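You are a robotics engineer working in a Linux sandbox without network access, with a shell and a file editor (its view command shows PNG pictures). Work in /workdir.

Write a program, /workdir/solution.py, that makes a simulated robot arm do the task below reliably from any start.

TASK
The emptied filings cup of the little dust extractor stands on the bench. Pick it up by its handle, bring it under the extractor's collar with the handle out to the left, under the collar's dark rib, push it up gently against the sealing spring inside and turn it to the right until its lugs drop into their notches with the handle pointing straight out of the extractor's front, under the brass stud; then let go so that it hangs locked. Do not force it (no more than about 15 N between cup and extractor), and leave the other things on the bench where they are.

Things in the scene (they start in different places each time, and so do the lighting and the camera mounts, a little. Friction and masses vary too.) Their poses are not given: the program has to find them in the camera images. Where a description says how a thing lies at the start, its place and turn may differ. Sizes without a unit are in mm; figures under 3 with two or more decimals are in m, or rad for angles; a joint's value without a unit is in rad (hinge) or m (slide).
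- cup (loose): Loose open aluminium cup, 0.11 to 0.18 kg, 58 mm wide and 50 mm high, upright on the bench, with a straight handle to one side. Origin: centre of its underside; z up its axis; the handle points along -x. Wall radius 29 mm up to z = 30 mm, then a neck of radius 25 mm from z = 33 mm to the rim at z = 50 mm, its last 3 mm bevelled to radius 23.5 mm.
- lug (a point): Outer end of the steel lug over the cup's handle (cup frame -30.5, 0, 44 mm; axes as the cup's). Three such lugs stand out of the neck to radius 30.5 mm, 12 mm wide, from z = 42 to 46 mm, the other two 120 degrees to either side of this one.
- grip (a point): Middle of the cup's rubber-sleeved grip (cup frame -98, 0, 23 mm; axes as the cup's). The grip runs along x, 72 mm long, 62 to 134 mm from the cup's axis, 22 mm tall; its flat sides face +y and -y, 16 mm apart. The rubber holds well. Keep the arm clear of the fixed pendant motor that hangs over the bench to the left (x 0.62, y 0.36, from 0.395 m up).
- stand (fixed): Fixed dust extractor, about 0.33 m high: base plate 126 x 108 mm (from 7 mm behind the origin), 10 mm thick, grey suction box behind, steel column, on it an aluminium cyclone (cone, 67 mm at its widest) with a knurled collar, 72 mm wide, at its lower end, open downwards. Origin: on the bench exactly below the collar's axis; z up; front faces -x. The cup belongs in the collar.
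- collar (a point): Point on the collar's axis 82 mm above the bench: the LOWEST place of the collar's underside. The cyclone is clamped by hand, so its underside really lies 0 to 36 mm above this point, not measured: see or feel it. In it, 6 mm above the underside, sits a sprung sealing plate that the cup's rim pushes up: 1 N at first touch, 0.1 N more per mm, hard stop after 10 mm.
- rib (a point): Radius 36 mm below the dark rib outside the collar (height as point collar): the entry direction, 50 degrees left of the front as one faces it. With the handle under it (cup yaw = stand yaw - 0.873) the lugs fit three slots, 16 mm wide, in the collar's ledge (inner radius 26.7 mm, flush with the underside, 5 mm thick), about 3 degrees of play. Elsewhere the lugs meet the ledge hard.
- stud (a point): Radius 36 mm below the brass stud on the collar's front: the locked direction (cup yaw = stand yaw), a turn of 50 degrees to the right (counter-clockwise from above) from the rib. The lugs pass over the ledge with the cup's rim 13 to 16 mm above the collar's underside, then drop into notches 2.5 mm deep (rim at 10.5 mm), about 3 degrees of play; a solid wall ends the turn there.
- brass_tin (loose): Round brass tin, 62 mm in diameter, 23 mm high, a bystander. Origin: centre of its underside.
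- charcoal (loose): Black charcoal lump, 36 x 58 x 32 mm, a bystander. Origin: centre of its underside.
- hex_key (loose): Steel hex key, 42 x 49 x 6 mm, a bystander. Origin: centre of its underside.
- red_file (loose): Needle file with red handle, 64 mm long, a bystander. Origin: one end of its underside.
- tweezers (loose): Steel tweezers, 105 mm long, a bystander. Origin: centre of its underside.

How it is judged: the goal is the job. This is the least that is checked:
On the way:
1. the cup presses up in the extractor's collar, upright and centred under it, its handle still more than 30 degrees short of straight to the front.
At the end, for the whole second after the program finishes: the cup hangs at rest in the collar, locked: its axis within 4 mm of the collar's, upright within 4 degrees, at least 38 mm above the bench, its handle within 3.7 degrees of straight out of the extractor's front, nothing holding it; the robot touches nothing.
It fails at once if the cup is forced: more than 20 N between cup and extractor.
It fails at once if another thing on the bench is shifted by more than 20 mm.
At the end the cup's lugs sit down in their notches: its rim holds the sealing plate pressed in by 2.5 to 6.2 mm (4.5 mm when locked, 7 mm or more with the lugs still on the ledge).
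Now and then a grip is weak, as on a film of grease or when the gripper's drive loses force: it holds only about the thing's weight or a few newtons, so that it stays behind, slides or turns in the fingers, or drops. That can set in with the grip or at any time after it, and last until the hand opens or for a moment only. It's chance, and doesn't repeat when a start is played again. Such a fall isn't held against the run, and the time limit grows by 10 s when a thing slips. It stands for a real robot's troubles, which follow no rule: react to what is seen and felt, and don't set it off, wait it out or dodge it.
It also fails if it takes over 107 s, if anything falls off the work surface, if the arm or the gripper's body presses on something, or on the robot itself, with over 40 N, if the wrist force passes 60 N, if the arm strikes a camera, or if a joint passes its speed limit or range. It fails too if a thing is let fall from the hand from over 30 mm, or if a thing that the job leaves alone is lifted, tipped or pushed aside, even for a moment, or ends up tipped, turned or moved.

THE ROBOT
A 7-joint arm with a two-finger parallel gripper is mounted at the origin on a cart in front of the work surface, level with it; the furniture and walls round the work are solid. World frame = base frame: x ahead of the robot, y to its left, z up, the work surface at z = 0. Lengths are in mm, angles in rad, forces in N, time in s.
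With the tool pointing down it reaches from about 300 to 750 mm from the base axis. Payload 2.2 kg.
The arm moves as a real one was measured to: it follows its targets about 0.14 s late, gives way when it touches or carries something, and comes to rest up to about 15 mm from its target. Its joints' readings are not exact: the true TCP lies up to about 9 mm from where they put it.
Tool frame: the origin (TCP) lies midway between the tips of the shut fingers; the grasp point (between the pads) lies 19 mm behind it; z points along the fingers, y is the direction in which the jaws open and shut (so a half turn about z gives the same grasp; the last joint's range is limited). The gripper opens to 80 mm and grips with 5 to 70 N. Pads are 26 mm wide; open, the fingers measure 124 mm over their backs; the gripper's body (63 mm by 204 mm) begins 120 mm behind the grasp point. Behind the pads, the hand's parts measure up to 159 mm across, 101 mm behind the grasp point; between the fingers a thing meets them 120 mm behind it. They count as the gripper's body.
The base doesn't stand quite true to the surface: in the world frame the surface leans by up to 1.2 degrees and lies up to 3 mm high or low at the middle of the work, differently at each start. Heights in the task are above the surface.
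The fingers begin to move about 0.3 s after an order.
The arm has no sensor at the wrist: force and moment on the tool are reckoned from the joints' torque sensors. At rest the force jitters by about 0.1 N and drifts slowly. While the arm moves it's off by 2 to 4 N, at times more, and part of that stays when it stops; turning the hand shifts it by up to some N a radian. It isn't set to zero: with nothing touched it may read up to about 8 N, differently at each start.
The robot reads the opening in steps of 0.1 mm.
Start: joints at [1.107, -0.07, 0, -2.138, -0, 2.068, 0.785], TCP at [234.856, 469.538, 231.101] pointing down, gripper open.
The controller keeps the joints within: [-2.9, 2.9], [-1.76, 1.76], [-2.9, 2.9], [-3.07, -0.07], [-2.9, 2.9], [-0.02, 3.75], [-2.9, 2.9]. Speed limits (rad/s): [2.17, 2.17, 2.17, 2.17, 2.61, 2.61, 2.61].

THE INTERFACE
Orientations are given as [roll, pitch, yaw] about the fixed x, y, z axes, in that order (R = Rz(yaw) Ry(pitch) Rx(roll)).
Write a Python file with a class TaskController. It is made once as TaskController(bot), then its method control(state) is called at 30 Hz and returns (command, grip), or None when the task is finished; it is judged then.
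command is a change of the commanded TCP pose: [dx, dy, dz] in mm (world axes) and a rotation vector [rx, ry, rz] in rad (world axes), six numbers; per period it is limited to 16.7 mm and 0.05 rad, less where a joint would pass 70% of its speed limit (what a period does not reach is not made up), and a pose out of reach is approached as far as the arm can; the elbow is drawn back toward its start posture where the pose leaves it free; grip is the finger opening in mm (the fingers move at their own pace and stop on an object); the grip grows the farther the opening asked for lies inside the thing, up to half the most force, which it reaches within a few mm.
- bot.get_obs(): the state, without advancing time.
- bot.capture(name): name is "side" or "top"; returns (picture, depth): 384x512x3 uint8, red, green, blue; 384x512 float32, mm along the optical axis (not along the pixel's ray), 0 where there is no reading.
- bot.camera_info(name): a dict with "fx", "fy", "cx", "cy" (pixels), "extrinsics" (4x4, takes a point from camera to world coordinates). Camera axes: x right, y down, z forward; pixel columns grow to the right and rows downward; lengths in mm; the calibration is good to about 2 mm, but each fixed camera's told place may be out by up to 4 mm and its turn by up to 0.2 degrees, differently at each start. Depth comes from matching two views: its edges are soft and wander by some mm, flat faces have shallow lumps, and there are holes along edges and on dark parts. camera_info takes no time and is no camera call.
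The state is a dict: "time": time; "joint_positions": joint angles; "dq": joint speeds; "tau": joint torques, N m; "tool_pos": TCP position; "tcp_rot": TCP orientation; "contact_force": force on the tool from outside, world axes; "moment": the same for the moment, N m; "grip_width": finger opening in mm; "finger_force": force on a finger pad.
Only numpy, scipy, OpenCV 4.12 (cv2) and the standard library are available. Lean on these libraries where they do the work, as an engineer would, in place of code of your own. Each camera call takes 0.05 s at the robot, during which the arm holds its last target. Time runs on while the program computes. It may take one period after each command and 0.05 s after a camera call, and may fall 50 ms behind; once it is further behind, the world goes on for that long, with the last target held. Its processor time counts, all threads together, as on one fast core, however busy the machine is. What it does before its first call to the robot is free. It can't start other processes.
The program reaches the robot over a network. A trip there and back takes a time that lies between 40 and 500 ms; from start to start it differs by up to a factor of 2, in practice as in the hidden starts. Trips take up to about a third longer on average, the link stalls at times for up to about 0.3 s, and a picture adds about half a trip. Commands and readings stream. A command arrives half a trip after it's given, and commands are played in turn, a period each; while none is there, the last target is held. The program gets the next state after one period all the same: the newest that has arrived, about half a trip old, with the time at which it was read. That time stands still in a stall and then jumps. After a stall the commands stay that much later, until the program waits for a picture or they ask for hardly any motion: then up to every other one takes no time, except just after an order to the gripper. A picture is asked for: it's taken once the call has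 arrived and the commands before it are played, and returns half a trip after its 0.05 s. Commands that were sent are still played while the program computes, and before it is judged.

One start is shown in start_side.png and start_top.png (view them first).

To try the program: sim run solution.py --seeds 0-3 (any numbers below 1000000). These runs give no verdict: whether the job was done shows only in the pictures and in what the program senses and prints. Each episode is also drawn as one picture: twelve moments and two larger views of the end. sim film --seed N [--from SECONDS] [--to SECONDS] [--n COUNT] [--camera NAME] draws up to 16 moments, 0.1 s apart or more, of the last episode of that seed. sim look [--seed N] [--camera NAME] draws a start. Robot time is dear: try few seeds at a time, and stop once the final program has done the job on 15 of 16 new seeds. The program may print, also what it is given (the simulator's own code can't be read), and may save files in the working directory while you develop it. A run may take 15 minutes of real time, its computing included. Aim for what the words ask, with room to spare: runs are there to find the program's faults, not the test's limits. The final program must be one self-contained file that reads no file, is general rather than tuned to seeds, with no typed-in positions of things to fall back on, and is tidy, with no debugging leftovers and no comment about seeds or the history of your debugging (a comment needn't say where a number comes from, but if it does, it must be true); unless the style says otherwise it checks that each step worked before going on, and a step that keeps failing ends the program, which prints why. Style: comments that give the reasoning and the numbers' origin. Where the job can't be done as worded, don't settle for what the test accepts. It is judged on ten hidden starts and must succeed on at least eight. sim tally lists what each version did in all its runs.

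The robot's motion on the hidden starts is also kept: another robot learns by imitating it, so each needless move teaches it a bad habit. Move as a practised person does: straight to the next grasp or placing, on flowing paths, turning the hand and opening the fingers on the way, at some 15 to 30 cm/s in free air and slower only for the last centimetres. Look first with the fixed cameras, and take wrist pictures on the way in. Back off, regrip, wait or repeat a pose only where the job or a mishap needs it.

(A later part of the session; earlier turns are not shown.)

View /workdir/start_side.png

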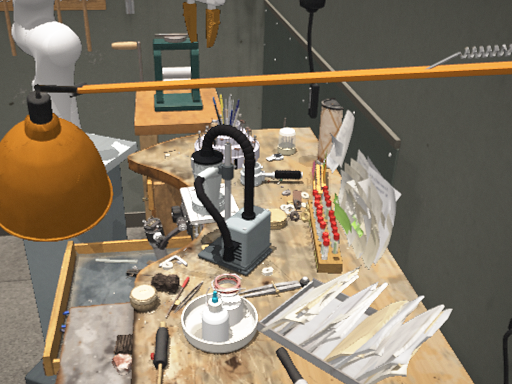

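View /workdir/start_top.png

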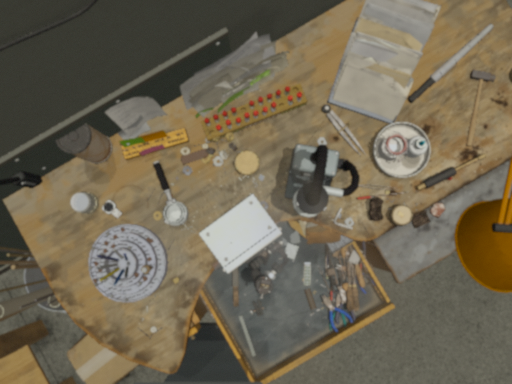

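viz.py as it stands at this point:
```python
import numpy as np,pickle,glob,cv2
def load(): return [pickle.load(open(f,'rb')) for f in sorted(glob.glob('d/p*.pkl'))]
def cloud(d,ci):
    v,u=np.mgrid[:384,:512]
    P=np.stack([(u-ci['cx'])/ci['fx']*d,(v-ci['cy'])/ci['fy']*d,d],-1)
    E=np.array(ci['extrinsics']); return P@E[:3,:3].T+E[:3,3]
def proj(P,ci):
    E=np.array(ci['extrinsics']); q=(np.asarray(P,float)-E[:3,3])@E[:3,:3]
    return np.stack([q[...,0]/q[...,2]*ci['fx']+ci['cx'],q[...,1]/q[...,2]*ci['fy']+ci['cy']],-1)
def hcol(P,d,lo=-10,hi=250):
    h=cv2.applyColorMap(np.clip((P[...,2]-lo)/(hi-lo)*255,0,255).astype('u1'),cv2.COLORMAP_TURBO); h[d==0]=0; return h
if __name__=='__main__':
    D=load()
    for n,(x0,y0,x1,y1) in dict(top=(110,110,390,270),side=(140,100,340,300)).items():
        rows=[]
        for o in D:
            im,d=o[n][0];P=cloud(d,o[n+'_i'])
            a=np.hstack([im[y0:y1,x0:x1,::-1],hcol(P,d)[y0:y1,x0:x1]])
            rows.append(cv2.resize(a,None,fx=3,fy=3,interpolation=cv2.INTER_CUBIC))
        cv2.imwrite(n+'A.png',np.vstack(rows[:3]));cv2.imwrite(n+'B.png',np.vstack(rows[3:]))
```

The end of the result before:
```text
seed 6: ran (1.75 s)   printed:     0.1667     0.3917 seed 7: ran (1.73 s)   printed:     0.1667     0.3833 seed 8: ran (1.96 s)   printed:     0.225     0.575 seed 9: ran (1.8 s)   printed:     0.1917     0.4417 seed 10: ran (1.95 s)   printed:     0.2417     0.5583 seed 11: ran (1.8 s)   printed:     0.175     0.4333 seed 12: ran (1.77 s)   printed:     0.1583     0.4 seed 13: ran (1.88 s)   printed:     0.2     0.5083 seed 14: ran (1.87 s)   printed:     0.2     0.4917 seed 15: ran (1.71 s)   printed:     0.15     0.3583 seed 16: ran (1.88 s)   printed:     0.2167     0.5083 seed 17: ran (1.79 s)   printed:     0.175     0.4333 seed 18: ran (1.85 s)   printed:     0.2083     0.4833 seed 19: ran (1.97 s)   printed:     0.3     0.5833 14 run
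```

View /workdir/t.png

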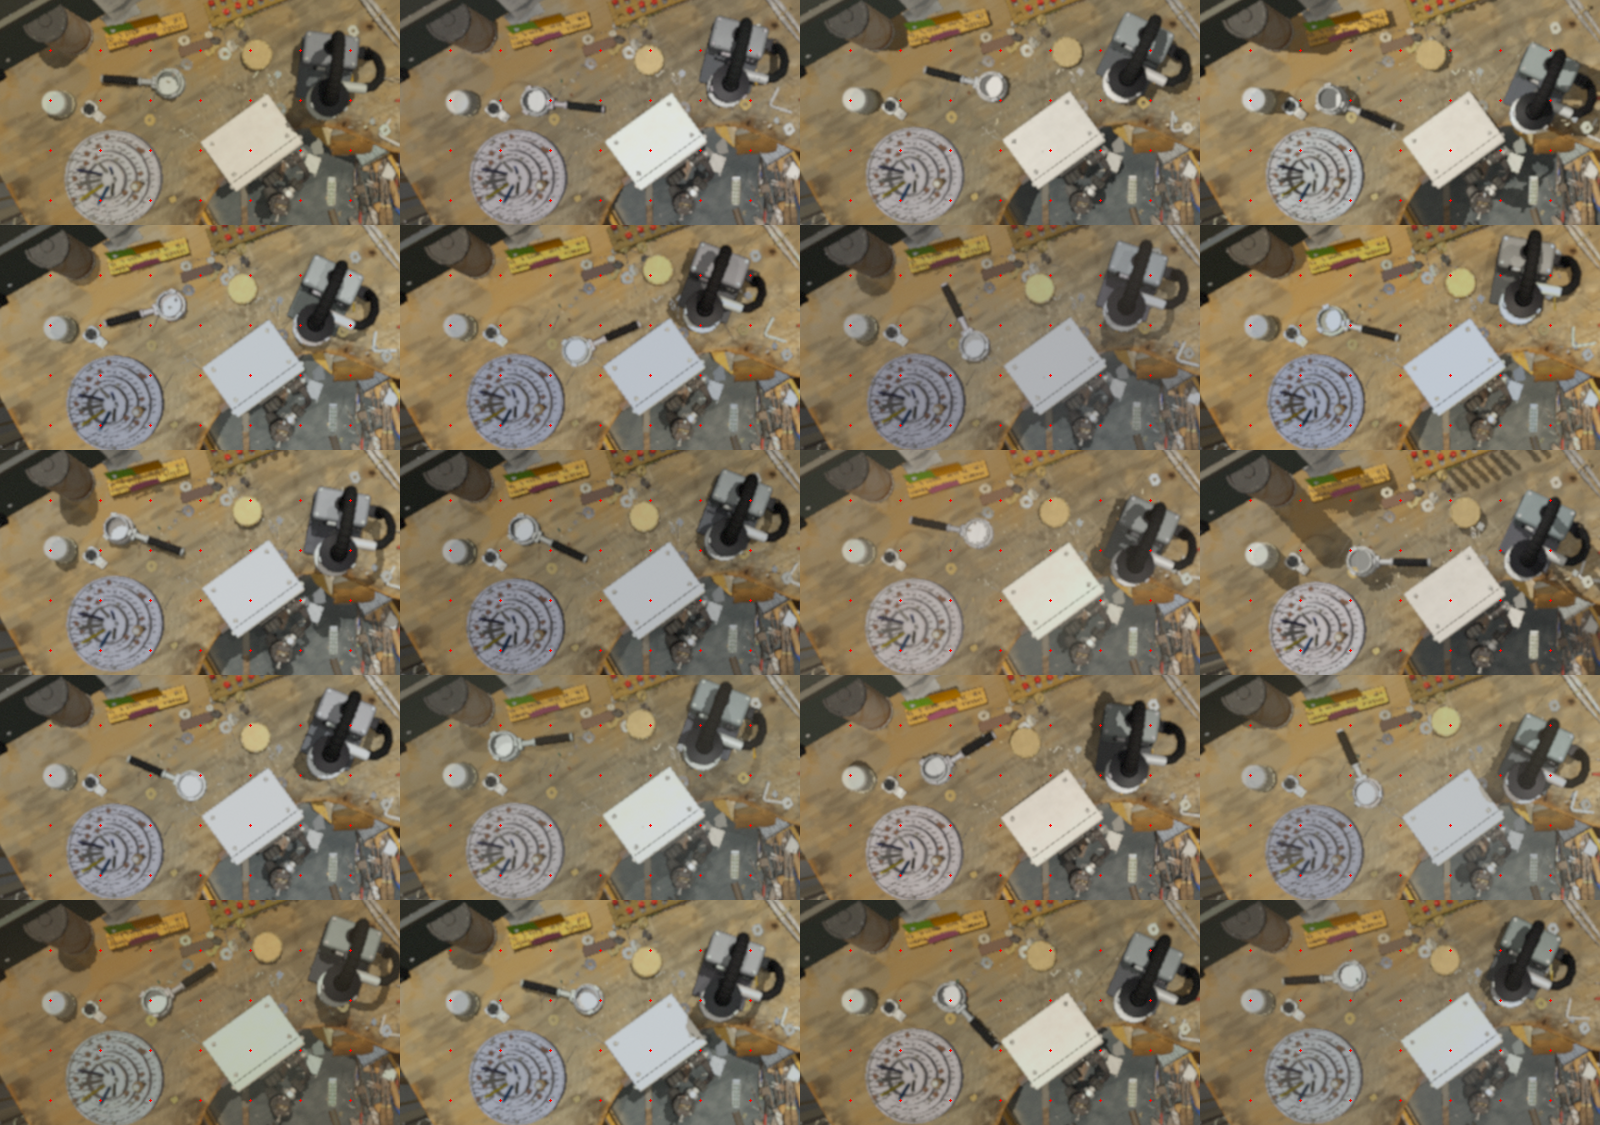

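```bash
cd /workdir; cat > v4.py <<'E'
from viz import *
D=load()
T=[];poses=[]
for o in D:
    im,d=o['top'][0];ci=o['top_i'];P=cloud(d,ci)
    g=im.mean(2)
    m=(d>0)&(abs(P[...,0]-600)<170)&(abs(P[...,1]+230)<150)
    H=P[m&(P[...,2]>P[m][:,2].max()-35)][:,:2]
    c=H.mean(0);w,V=np.linalg.eigh(np.cov(H.T));a=V[:,1]*np.sign(V[0,1]);yaw=np.arctan2(a[1],a[0])
    L=P[m&(P[...,2]>185)&(P[...,2]<P[m][:,2].max()-45)&(g<75)]
    c0=c-a*45
    for _ in range(5):
        k=np.hypot(*(L[:,:2]-c0).T)<38; q=L[k]
        (cx,cy),r=cv2.minEnclosingCircle(q[:,:2].astype('f4'));c0=np.array([cx,cy])
    B=P[m&(abs(P[...,2]-115)<15)&(np.hypot(*(P[...,:2]-c0-a*90).transpose(2,0,1))<35)]
    G=P[(d>0)&(abs(P[...,2])<15)&(abs(P[...,0]-620)<100)&(abs(P[...,1]+50)<300)]
    A=np.c_[G[:,:2]-[600,-100],np.ones(len(G))];k=np.ones(len(G),bool)
    for _ in range(8):
        pl=np.linalg.lstsq(A[k],G[k,2],rcond=None)[0];k=abs(A@pl-G[:,2])<5
    W=P[(d>0)&(np.hypot(P[...,0]-520,P[...,1]+10)<35)][:,2]
    print(c0.round(1),round(r,1),np.degrees(yaw).round(1),'lid',np.median(q[:,2]).round(),'top',P[m][:,2].max().round(),'box',np.median(B[:,2]).round(),'plane',np.degrees(pl[:2]).round(2),pl[2].round(1),'white',np.median(W).round())
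    poses.append([*c0,yaw,np.median(q[:,2]),*pl])
np.save('coarse.npy',poses)
def ortho(im,ci,z,pose,s=.3):
    X,Y=np.meshgrid(np.arange(160,-50,-s),np.arange(80,-120,-s),indexing='ij')
    c,sn=np.cos(pose[2]),np.sin(pose[2])
    uv=proj(np.stack([pose[0]+c*X-sn*Y,pose[1]+sn*X+c*Y,X*0+z],-1),ci).astype('f4')
    a=cv2.remap(im,uv[...,0],uv[...,1],cv2.INTER_CUBIC)
    a=(255*(a/255.)**.7).astype('u1')
    for x in range(-40,160,20):
        for y in range(-100,80,20): cv2.circle(a,(int((80-y)/s),int((160-x)/s)),1+2*(x==0 and y==0),(0,0,255),-1)
    return a
R=[]
for i in(1,4):
    o=D[i];R.append(np.hstack([ortho(o['top'][0][0][...,::-1],o['top_i'],z,poses[i]) for z in(10,113,poses[i][3])]))
cv2.imwrite('t.png',np.vstack(R))
E
python3 v4.py
```

View /workdir/t.png

```text
[ 607.8 -245.7] 36.9 -8.6 lid 214.0 top 293.0 box 107.0 plane [-0.54 -0.05] -2.2 white -0.0
[ 626.8 -253.9] 36.7 -14.7 lid 215.0 top 288.0 box 112.0 plane [ 0.46 -0.04] 1.4 white -0.0
[ 632.2 -243.6] 37.3 -21.8 lid 239.0 top 314.0 box 114.0 plane [0.03 0.67] 4.0 white 7.0
[ 575.6 -256.1] 36.7 -20.9 lid 228.0 top 307.0 box 114.0 plane [-0.52  0.88] 4.7 white 11.0
[ 599.8 -221.6] 33.7 -29.0 lid 225.0 top 303.0 box 108.0 plane [-0.99 -0.42] -4.1 white -1.0
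[ 617.5 -203.6] 31.4 -22.6 lid 210.0 top 284.0 box 112.0 plane [-0.78  0.87] 3.5 white 8.0
[ 624.6 -243.7] 36.2 -17.9 lid 247.0 top 322.0 box 114.0 plane [-0.95  0.13] 1.8 white 7.0
[ 640.1 -227.4] 37.4 -7.5 lid 240.0 top 314.0 box 110.0 plane [-0.94 -0.19] 1.7 white 6.0
[ 589.5 -255.3] 37.1 -16.4 lid 233.0 top 308.0 box 111.0 plane [-1.13 -0.76] 0.3 white 3.0
[ 620.3 -243. ] 36.4 -21.6 lid 218.0 top 292.0 box 111.0 plane [0.86 1.07] 2.1 white 6.0
[ 564.4 -255.1] 32.1 -24.5 lid 230.0 top 307.0 box 115.0 plane [-1.65  0.24] 8.9 white 13.0
[ 578.2 -239.9] 34.2 -27.3 lid 207.0 top 283.0 box 106.0 plane [-0.04 -0.67] -5.8 white -8.0
[ 623.8 -246.3] 32.4 -26.7 lid 218.0 top 291.0 box 109.0 plane [ 0.72 -0.44] -4.5 white -2.0
[ 653.5 -204.5] 32.3 -16.7 lid 209.0 top 285.0 box 110.0 plane [-0.14 -0.13] -1.4 white -0.0
[ 602.5 -240.9] 36.6 -8.5 lid 229.0 top 306.0 box 108.0 plane [ 0.56 -0.67] -5.8 white -3.0
[ 581.7 -239.5] 28.0 -26.0 lid 235.0 top 305.0 box 110.0 plane [0.13 1.05] 3.6 white 7.0
[ 623.1 -264.8] 35.3 -19.7 lid 213.0 top 290.0 box 110.0 plane [0.86 0.72] 0.5 white 3.0
[ 593.  -235.6] 35.6 -13.5 lid 232.0 top 309.0 box 114.0 plane [-1.28 -0.87] 2.6 white 2.0
[ 591.  -256.5] 35.6 -23.2 lid 235.0 top 312.0 box 105.0 plane [1.55 0.16] -6.5 white -1.0
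[ 622.5 -217. ] 36.9 -21.2 lid 214.0 top 289.0 box 106.0 plane [0.71 0.6 ] -6.8 white -1.0
```

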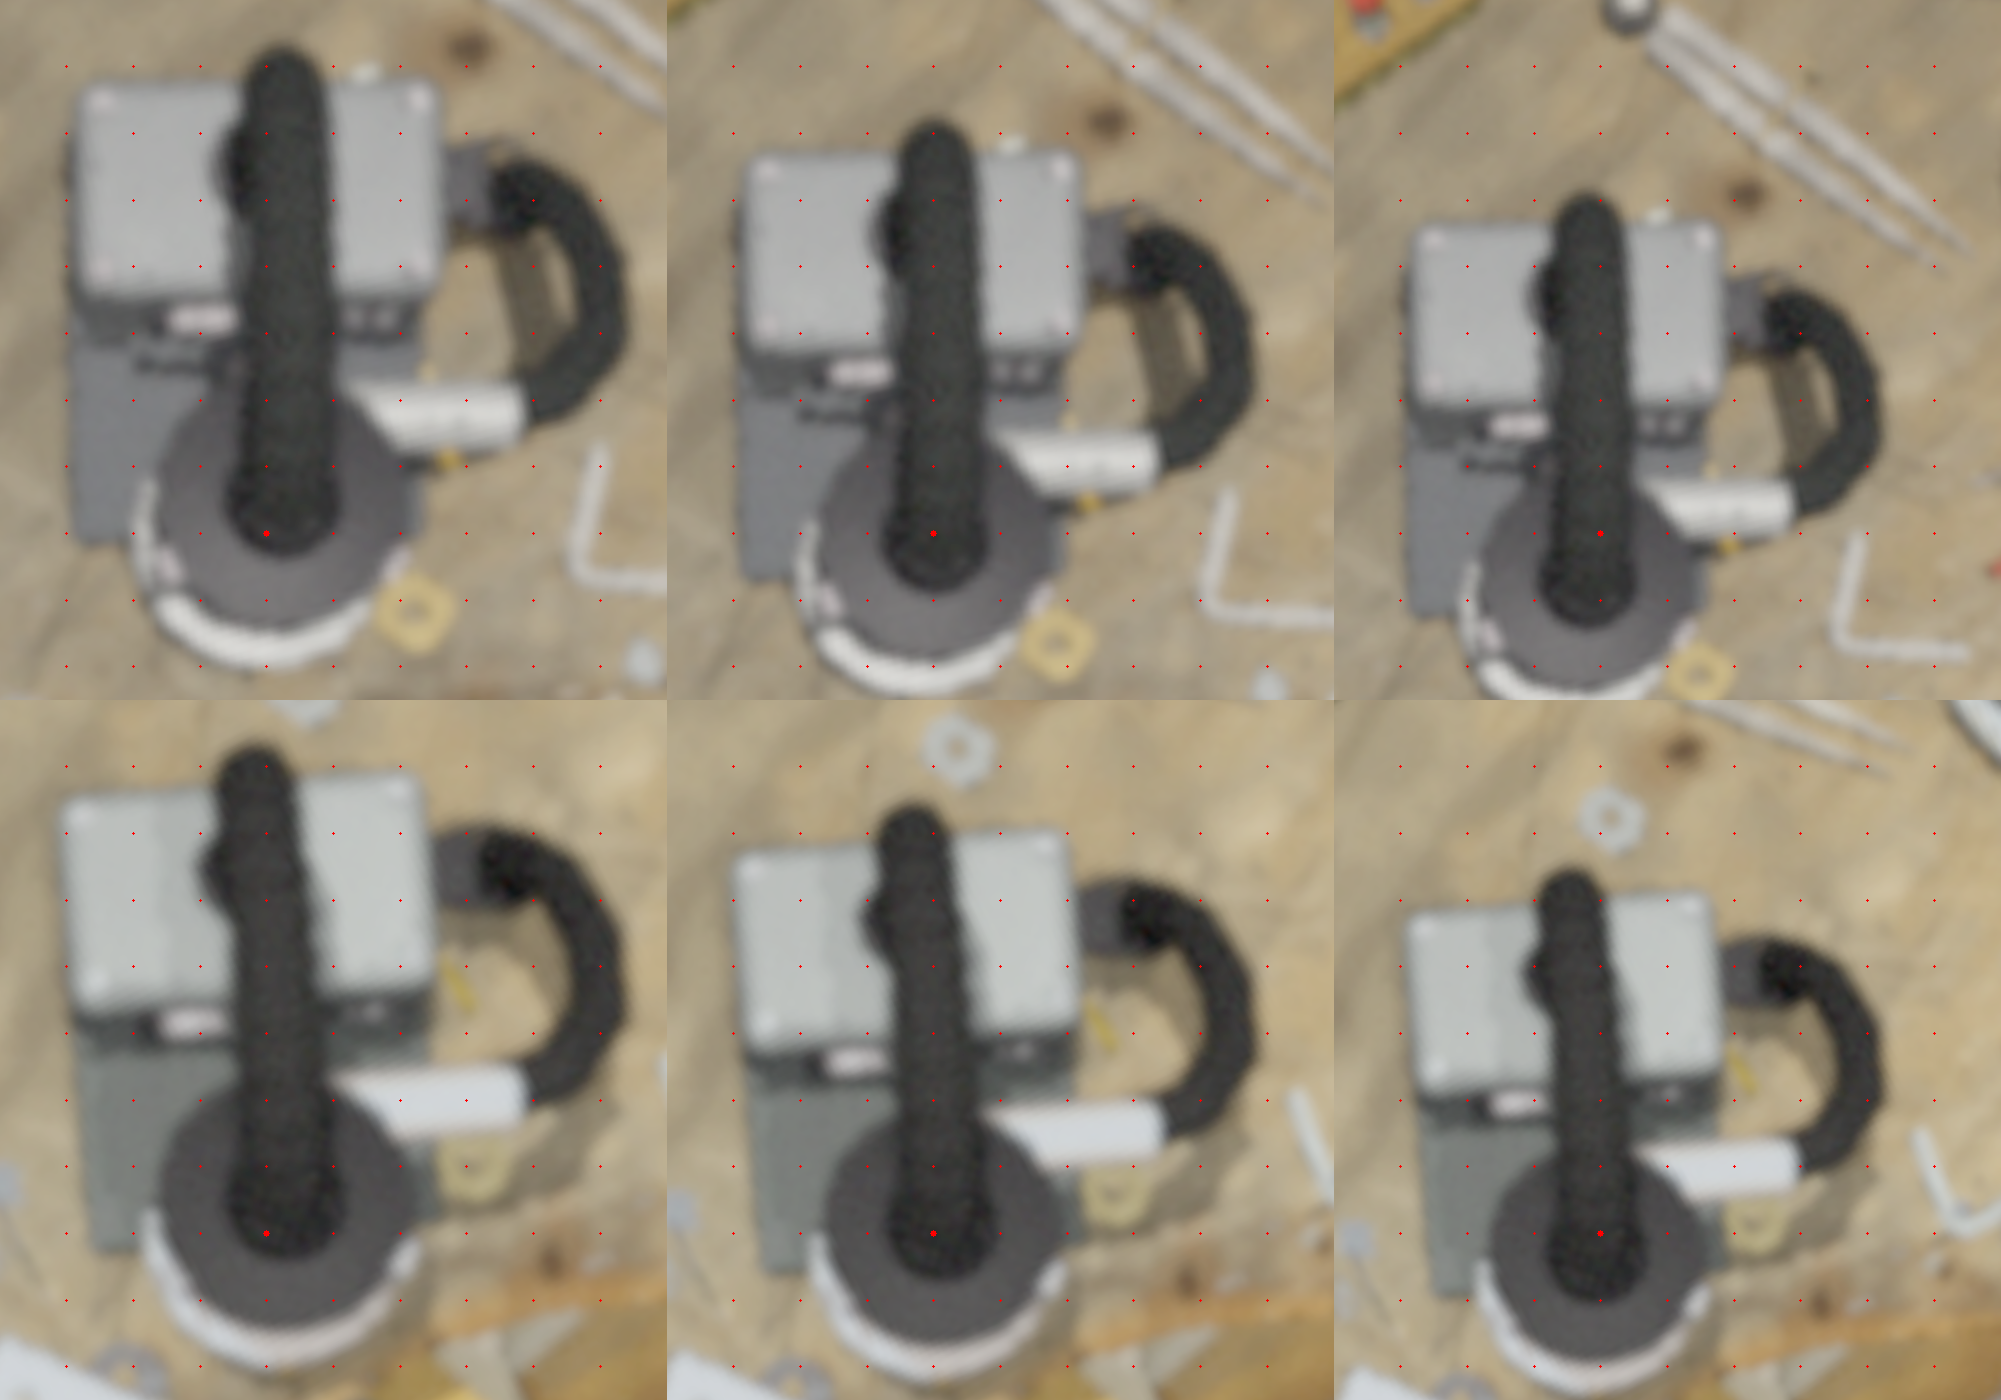

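```bash
cd /workdir; cat > cal.py <<'E'
from viz import *
from scipy.spatial.transform import Rotation as Rot
from scipy.optimize import least_squares
import sys,json,os
dims=dict(lid_r=33.5,lid_z=123,lid_lo=120,hose_r=10.5,hose_x=97,arc_z=140,arc_h=48,arc_r=11,box_x0=67,box_x1=127,box_y=50,box_z=112,box_yt=50,box_xt=127,pipe_x=20,pipe_z=102,pipe_r=9.5,col_x=47,col_r=6,col_zt=8,base_z=5,foot_z=118,foot_r=14,base_x1=133,box_zs=110)
if os.path.exists('dims.json'): dims.update(json.load(open('dims.json')))
def line(a,b,n,pol,out=None,r=0):
    a,b=np.array(a,float),np.array(b,float);C=np.linspace(a,b,n);T=np.tile((b-a)/np.linalg.norm(b-a),(n,1))
    return edge(C,T,pol,out,r)
def edge(C,T,pol,out,r):
    n=len(C)
    if r: return np.c_[np.r_[C,C],np.r_[T,-T],np.zeros((2*n,3)),np.full(2*n,r),np.full(2*n,pol)]
    return np.c_[C,T,np.broadcast_to(out,(n,3)),np.zeros(n),np.full(n,pol)]
def ring(r,z,a0,a1,n,pol,x=0):
    a=np.radians(np.linspace(a0,a1,n));O=np.c_[np.cos(a),np.sin(a),0*a]
    return edge(O*r+[x,0,z],np.c_[-O[:,1],O[:,0],0*a],pol,O,0)
def model(d,h,cam):
    u=82+h;g=d.get
    def arc(a0,a1,n):
        a=np.radians(np.linspace(a0,a1,n));w=g('hose_x')/2
        T=np.c_[w*np.sin(a),0*a,g('arc_h')*np.cos(a)];T/=np.linalg.norm(T,axis=1)[:,None]
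        return edge(np.c_[w-w*np.cos(a),0*a,u+g('arc_z')+g('arc_h')*np.sin(a)],T,1,None,g('arc_r'))
    by=g('box_y');bz=g('box_z')
    if cam=='top': return dict(
        lid=ring(g('lid_r'),u+g('lid_z'),75,285,40,1),
        collar=ring(36,u+g('col_zt'),105,205,24,0),
        arc=arc(65,150,16),
        baseL=line((12,54,g('base_z')),(62,54,g('base_z')),12,1,(0,1,0)),
        baseF=line((7,40,g('base_z')),(7,50,g('base_z')),4,1,(-1,0,0)),
        boxL=line((75,by,bz),(120,by,bz),10,-1,(0,1,0)),
        boxR=line((75,-by,bz),(120,-by,bz),10,-1,(0,-1,0)),
        boxB=np.r_[line((g('box_x1'),18,bz),(g('box_x1'),43,bz),6,-1,(1,0,0)),line((g('box_x1'),-22,bz),(g('box_x1'),-43,bz),6,-1,(1,0,0))],
        boxF=np.r_[line((g('box_x0'),18,bz),(g('box_x0'),43,bz),6,-1,(-1,0,0)),line((g('box_x0'),-22,bz),(g('box_x0'),-43,bz),6,-1,(-1,0,0))],
        pipe=line((g('pipe_x'),-35,u+g('pipe_z')),(g('pipe_x'),-55,u+g('pipe_z')),6,-1,r=g('pipe_r')))
    return dict(
        lidF=ring(g('lid_r'),u+g('lid_lo'),240,360,16,1),
        lidB=ring(g('lid_r'),u+g('lid_z'),170,215,6,1),
        collar=ring(36,u,235,375,20,0),
        arc=arc(15,170,20),
        hose=line((g('hose_x'),0,130),(g('hose_x'),0,u+125),12,1,r=g('hose_r')),
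        foot=ring(g('foot_r'),g('foot_z'),250,380,8,1,g('hose_x')),
        boxV=line((g('box_xt'),g('box_yt'),25),(g('box_xt'),g('box_yt'),100),10,0,(0,1,0)),
        boxT=line((105,g('box_yt'),g('box_zs')),(122,g('box_yt'),g('box_zs')),4,0,(0,1,0)),
        baseB=line((g('base_x1'),-48,0),(g('base_x1'),48,0),14,1,(1,0,0)),
        baseR=line((12,-54,0),(128,-54,0),14,1,(0,-1,0)),
        baseF=line((7,-48,10),(7,20,10),8,1,(-1,0,0)))
def place(M,p,ci,cam):
    R=(Rot.from_rotvec([p[4],p[5],0])*Rot.from_rotvec([0,0,p[3]])).as_matrix()
    t=p[:3]+(p[7:10] if cam=='side' else 0)
    if cam=='side': R=Rot.from_rotvec(p[10:13]).as_matrix()@R
    C=M[:,:3]@R.T+t;T=M[:,3:6]@R.T;O=M[:,6:9]@R.T
    S=np.cross(T,C-ci['extrinsics'][:3,3]);S/=np.linalg.norm(S,axis=1)[:,None]
    S*=np.where((S*O).sum(1)<0,-1,1)[:,None]
    P=C+S*M[:,9:10];uv=proj(P,ci);tt=proj(P+T,ci)-uv;n=np.c_[-tt[:,1],tt[:,0]];n/=np.linalg.norm(n,axis=1)[:,None]
    n*=np.sign(((proj(P+S,ci)-uv)*n).sum(1))[:,None]
    return uv,n
def search(im,uv,n,pol,R):
    s=np.arange(-R-1,R+1.01,.25);Q=(uv[:,None]+s[None,:,None]*n[:,None]).astype('f4')
    I=cv2.remap(im,Q[...,0],Q[...,1],cv2.INTER_CUBIC);G=I[:,4:]-I[:,:-4];s=s[2:-2]
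    g=np.where(pol[:,None]==0,np.linalg.norm(G,axis=2)/1.73,G.mean(2)*pol[:,None])
    pk=(g[:,1:-1]>=g[:,:-2])&(g[:,1:-1]>g[:,2:])
    sc=np.where(pk,g[:,1:-1]*np.exp(-.5*(s[1:-1]/R)**2),0);k=sc.argmax(1)+1;i=np.arange(len(k))
    a,b,c=g[i,k-1],g[i,k],g[i,k+1];off=s[k]+.125*(a-c)/np.minimum(a-2*b+c,-1e-6)
    w=np.clip((b-3)/10,0,1)*(sc.max(1)>0)
    return uv+n*np.clip(off,-R-1,R+1)[:,None],w
def plane(o,cam):
    d=o[cam][0][1];P=cloud(d,o[cam+'_i'])[::2,::2][d[::2,::2]>0]
    G=P[(abs(P[:,2])<25)&(abs(P[:,0]-600)<250)&(abs(P[:,1]+100)<500)]
    A=np.c_[G[:,:2]-[600,-100],np.ones(len(G))];k=abs(G[:,2])<12
    for t in(8,6,5,4,4,4,4,4,4,4):
        pl=np.linalg.lstsq(A[k],G[k,2],rcond=None)[0];k=abs(A@pl-G[:,2])<t
    return pl
D=load();co=np.load('coarse.npy')
for o in D:
    o['pl']=plane(o,'top')
    for c in('top','side'): o[c+'_f']=cv2.GaussianBlur(o[c][0][0].astype('f4'),(0,0),.5 if c=='top' else .8)
def cat(m): return np.vstack(list(m.values()))
def meas(o,p,d,R):
    out={}
    for c in('top','side'):
        M=cat(model(d,p[6],c));uv,n=place(M,p,o[c+'_i'],c);out[c]=(*search(o[c+'_f'],uv,n,M[:,10],R),n)
    return out
def res(o,p,d,ms):
    r=[]
    for c in('top','side'):
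        uv,_=place(cat(model(d,p[6],c)),p,o[c+'_i'],c);q,w,n=ms[c];r.append(((q-uv)*n).sum(1)*w)
    return np.concatenate(r)
def prior(o,p):
    pl=o['pl'];z=pl@[p[0]-600,p[1]+100,1]
    return np.r_[(p[2]-z)/2,(p[4]-pl[1])/.002,(p[5]+pl[0])/.002,p[7:10]/5,p[10:13]/.002]*.5
def rob(r,s): return np.sign(r)*s*np.sqrt(np.log1p((r/s)**2))
def fit(o,p,d,Rs):
    for R in Rs:
        ms=meas(o,p,d,R)
        p=least_squares(lambda p:np.r_[rob(res(o,p,d,ms),R/4),prior(o,p)],p,x_scale=[1,1,1,.01,.01,.01,1,1,1,1,.01,.01,.01],max_nfev=6).x
    return p
def draw(P,d,ids,f='t.png'):
    rows={'top':[],'side':[]}
    for i in ids:
        o=D[i];p=P[i];ms=meas(o,p,d,1.5)
        for c,(w,hh) in dict(top=(45,45),side=(50,85)).items():
            uv,n=place(cat(model(d,p[6],c)),p,o[c+'_i'],c);u,v=((uv.max(0)+uv.min(0))/2).astype(int);S=7 if c=='top' else 6.3
            a=cv2.resize(o[c][0][0][v-hh:v+hh,u-w:u+w,::-1],None,fx=S,fy=S,interpolation=cv2.INTER_CUBIC)
            for x,q,ww in zip(uv,*ms[c][:2]):
                cv2.circle(a,tuple(((x-[u-w,v-hh]+.5)*S).astype(int).tolist()),2,(0,0,255),-1)
                if ww>.3:cv2.circle(a,tuple(((q-[u-w,v-hh]+.5)*S).astype(int).tolist()),1,(0,255,0),-1)
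            rows[c].append(a)
    cv2.imwrite(f,np.vstack([np.hstack(rows['top']),np.hstack(rows['side'])]))
if __name__=='__main__':
    P=[]
    for o,c in zip(D,co):
        pl=o['pl'];z=pl@[c[0]-600,c[1]+100,1]
        p=np.r_[c[0]-6*np.cos(c[2]),c[1]-6*np.sin(c[2]),z,c[2],pl[1],-pl[0],c[3]-z-208,np.zeros(6)]
        p=fit(o,p,dims,(6,5,4,3,2));P.append(p);print(p[:3].round(1),np.degrees(p[3:6]).round(2),p[6:10].round(1),np.degrees([pl[1],-pl[0]]).round(2),np.degrees(plane(o,'side')[[1,0]]*[1,-1]).round(2),plane(o,'side')[2].round(1),pl[2].round(1))
    np.save('P.npy',P);draw(P,dims,(0,2,4))
E
time python3 cal.py
```

View /workdir/t.png

```text
[ 594.1 -243.    -2.2] [-5.65  0.21  0.9 ] [ 9.7  6.2 -2.6  3.4] [0.11 0.68] [0.15 0.58] -3.9 -2.9
[ 619.  -246.8   -0.9] [-13.37   0.1   -0.93] [ 2.2  6.7 -1.8 -0.1] [ 0.05 -0.92] [ 0.05 -1.27] -9.1 0.4
[ 625.6 -235.9    1.9] [-24.63   0.64  -0.04] [31.2 -2.3  6.6 -2.6] [ 0.54 -0.11] [0.75 0.2 ] 3.6 4.0
[ 5.671e+02 -2.500e+02  5.000e-01] [-22.96   0.96  -0.08] [25.9 -1.1 -1.2 -5.4] [ 0.84 -0.28] [ 0.99 -0.55] -3.5 4.4
[ 591.4 -218.8   -4.5] [-23.44  -0.16   1.01] [24.   1.1  3.7  3.8] [-0.29  0.86] [-0.08  0.7 ] 1.3 -4.2
[ 6.157e+02 -2.012e+02 -3.000e-01] [-19.54   0.9    0.1 ] [ 2.4 -1.2  3.1 -0.4] [0.89 0.  ] [ 1.25 -0.3 ] -0.2 2.8
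[ 6.176e+02 -2.388e+02  1.000e-01] [-17.55   0.07   0.82] [35.7  2.4  7.5  1.1] [0.06 0.69] [0.38 0.62] -1.6 2.0
[ 6.292e+02 -2.301e+02 -1.000e-01] [-8.78 -0.11  0.54] [36.   4.3 -1.8 -3.7] [-0.26  0.41] [0.08 0.59] 2.5 1.1
[ 579.8 -258.2   -0.6] [-8.9  -0.39  0.86] [27.2 -8.8  2.   0.5] [-0.46  0.6 ] [0.04 1.05] -0.7 -0.4
[ 6.124e+02 -2.394e+02 -4.000e-01] [-20.06   1.02  -0.71] [14.1 -5.3  7.  -4.8] [ 0.93 -0.96] [ 1.2 -0.8] -0.0 2.3
[ 562.3 -251.8    4.9] [-21.85   0.52   0.88] [19.1 -1.   3.6 -1.3] [0.5  0.71] [0.73 0.65] 3.1 7.6
[ 571.8 -241.7   -8. ] [-23.94  -0.38  -0.22] [6.9 3.  6.9 4. ] [-0.43 -0.37] [-0.14 -0.13] 0.6 -7.4
[ 623.2 -246.4   -3.8] [-21.34  -0.49  -0.82] [15.7 -5.4  6.2  0.2] [-0.5  -0.96] [-0.62 -0.62] 0.7 -4.5
[ 641.7 -201.8   -2.2] [-20.53   0.22   0.45] [ 3.9 -1.1  0.3  4.9] [0.12 0.36] [0.7  0.44] 3.9 -1.8
[ 595.3 -242.4   -4.6] [-7.15 -0.52 -0.25] [23.9 -0.3 -3.5  1.9] [-0.58 -0.35] [-0.2  -0.59] -1.9 -6.2
[ 575.3 -239.6   -1.1] [-2.371e+01  9.500e-01 -2.000e-02] [22.2 -1.   3.8 -6. ] [ 0.99 -0.16] [ 0.83 -0.03] -4.3 3.2
[ 619.2 -264.1   -3.2] [-17.29   0.84  -0.33] [ 5.9  1.6 -3.3  2.2] [ 0.81 -0.44] [ 0.86 -0.64] -2.5 0.3
[ 589.1 -231.8    0.7] [-17.87  -0.57   0.21] [23.7  0.7  5.5 -1.8] [-0.65 -0.  ] [-0.46  0.25] -2.3 1.1
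[ 586.4 -257.3   -8.1] [-22.77   0.2   -0.68] [49.9 -4.   1.  -3.3] [ 0.18 -0.73] [ 0.51 -0.8 ] 6.6 -5.9
[ 617.6 -215.4   -8.7] [-23.61   0.69  -0.67] [13.9 -3.6  1.7  1.3] [ 0.62 -0.79] [ 0.87 -0.92] 3.3 -7.2

real	0m44.176s
user	0m43.077s
sys	0m1.346s
```

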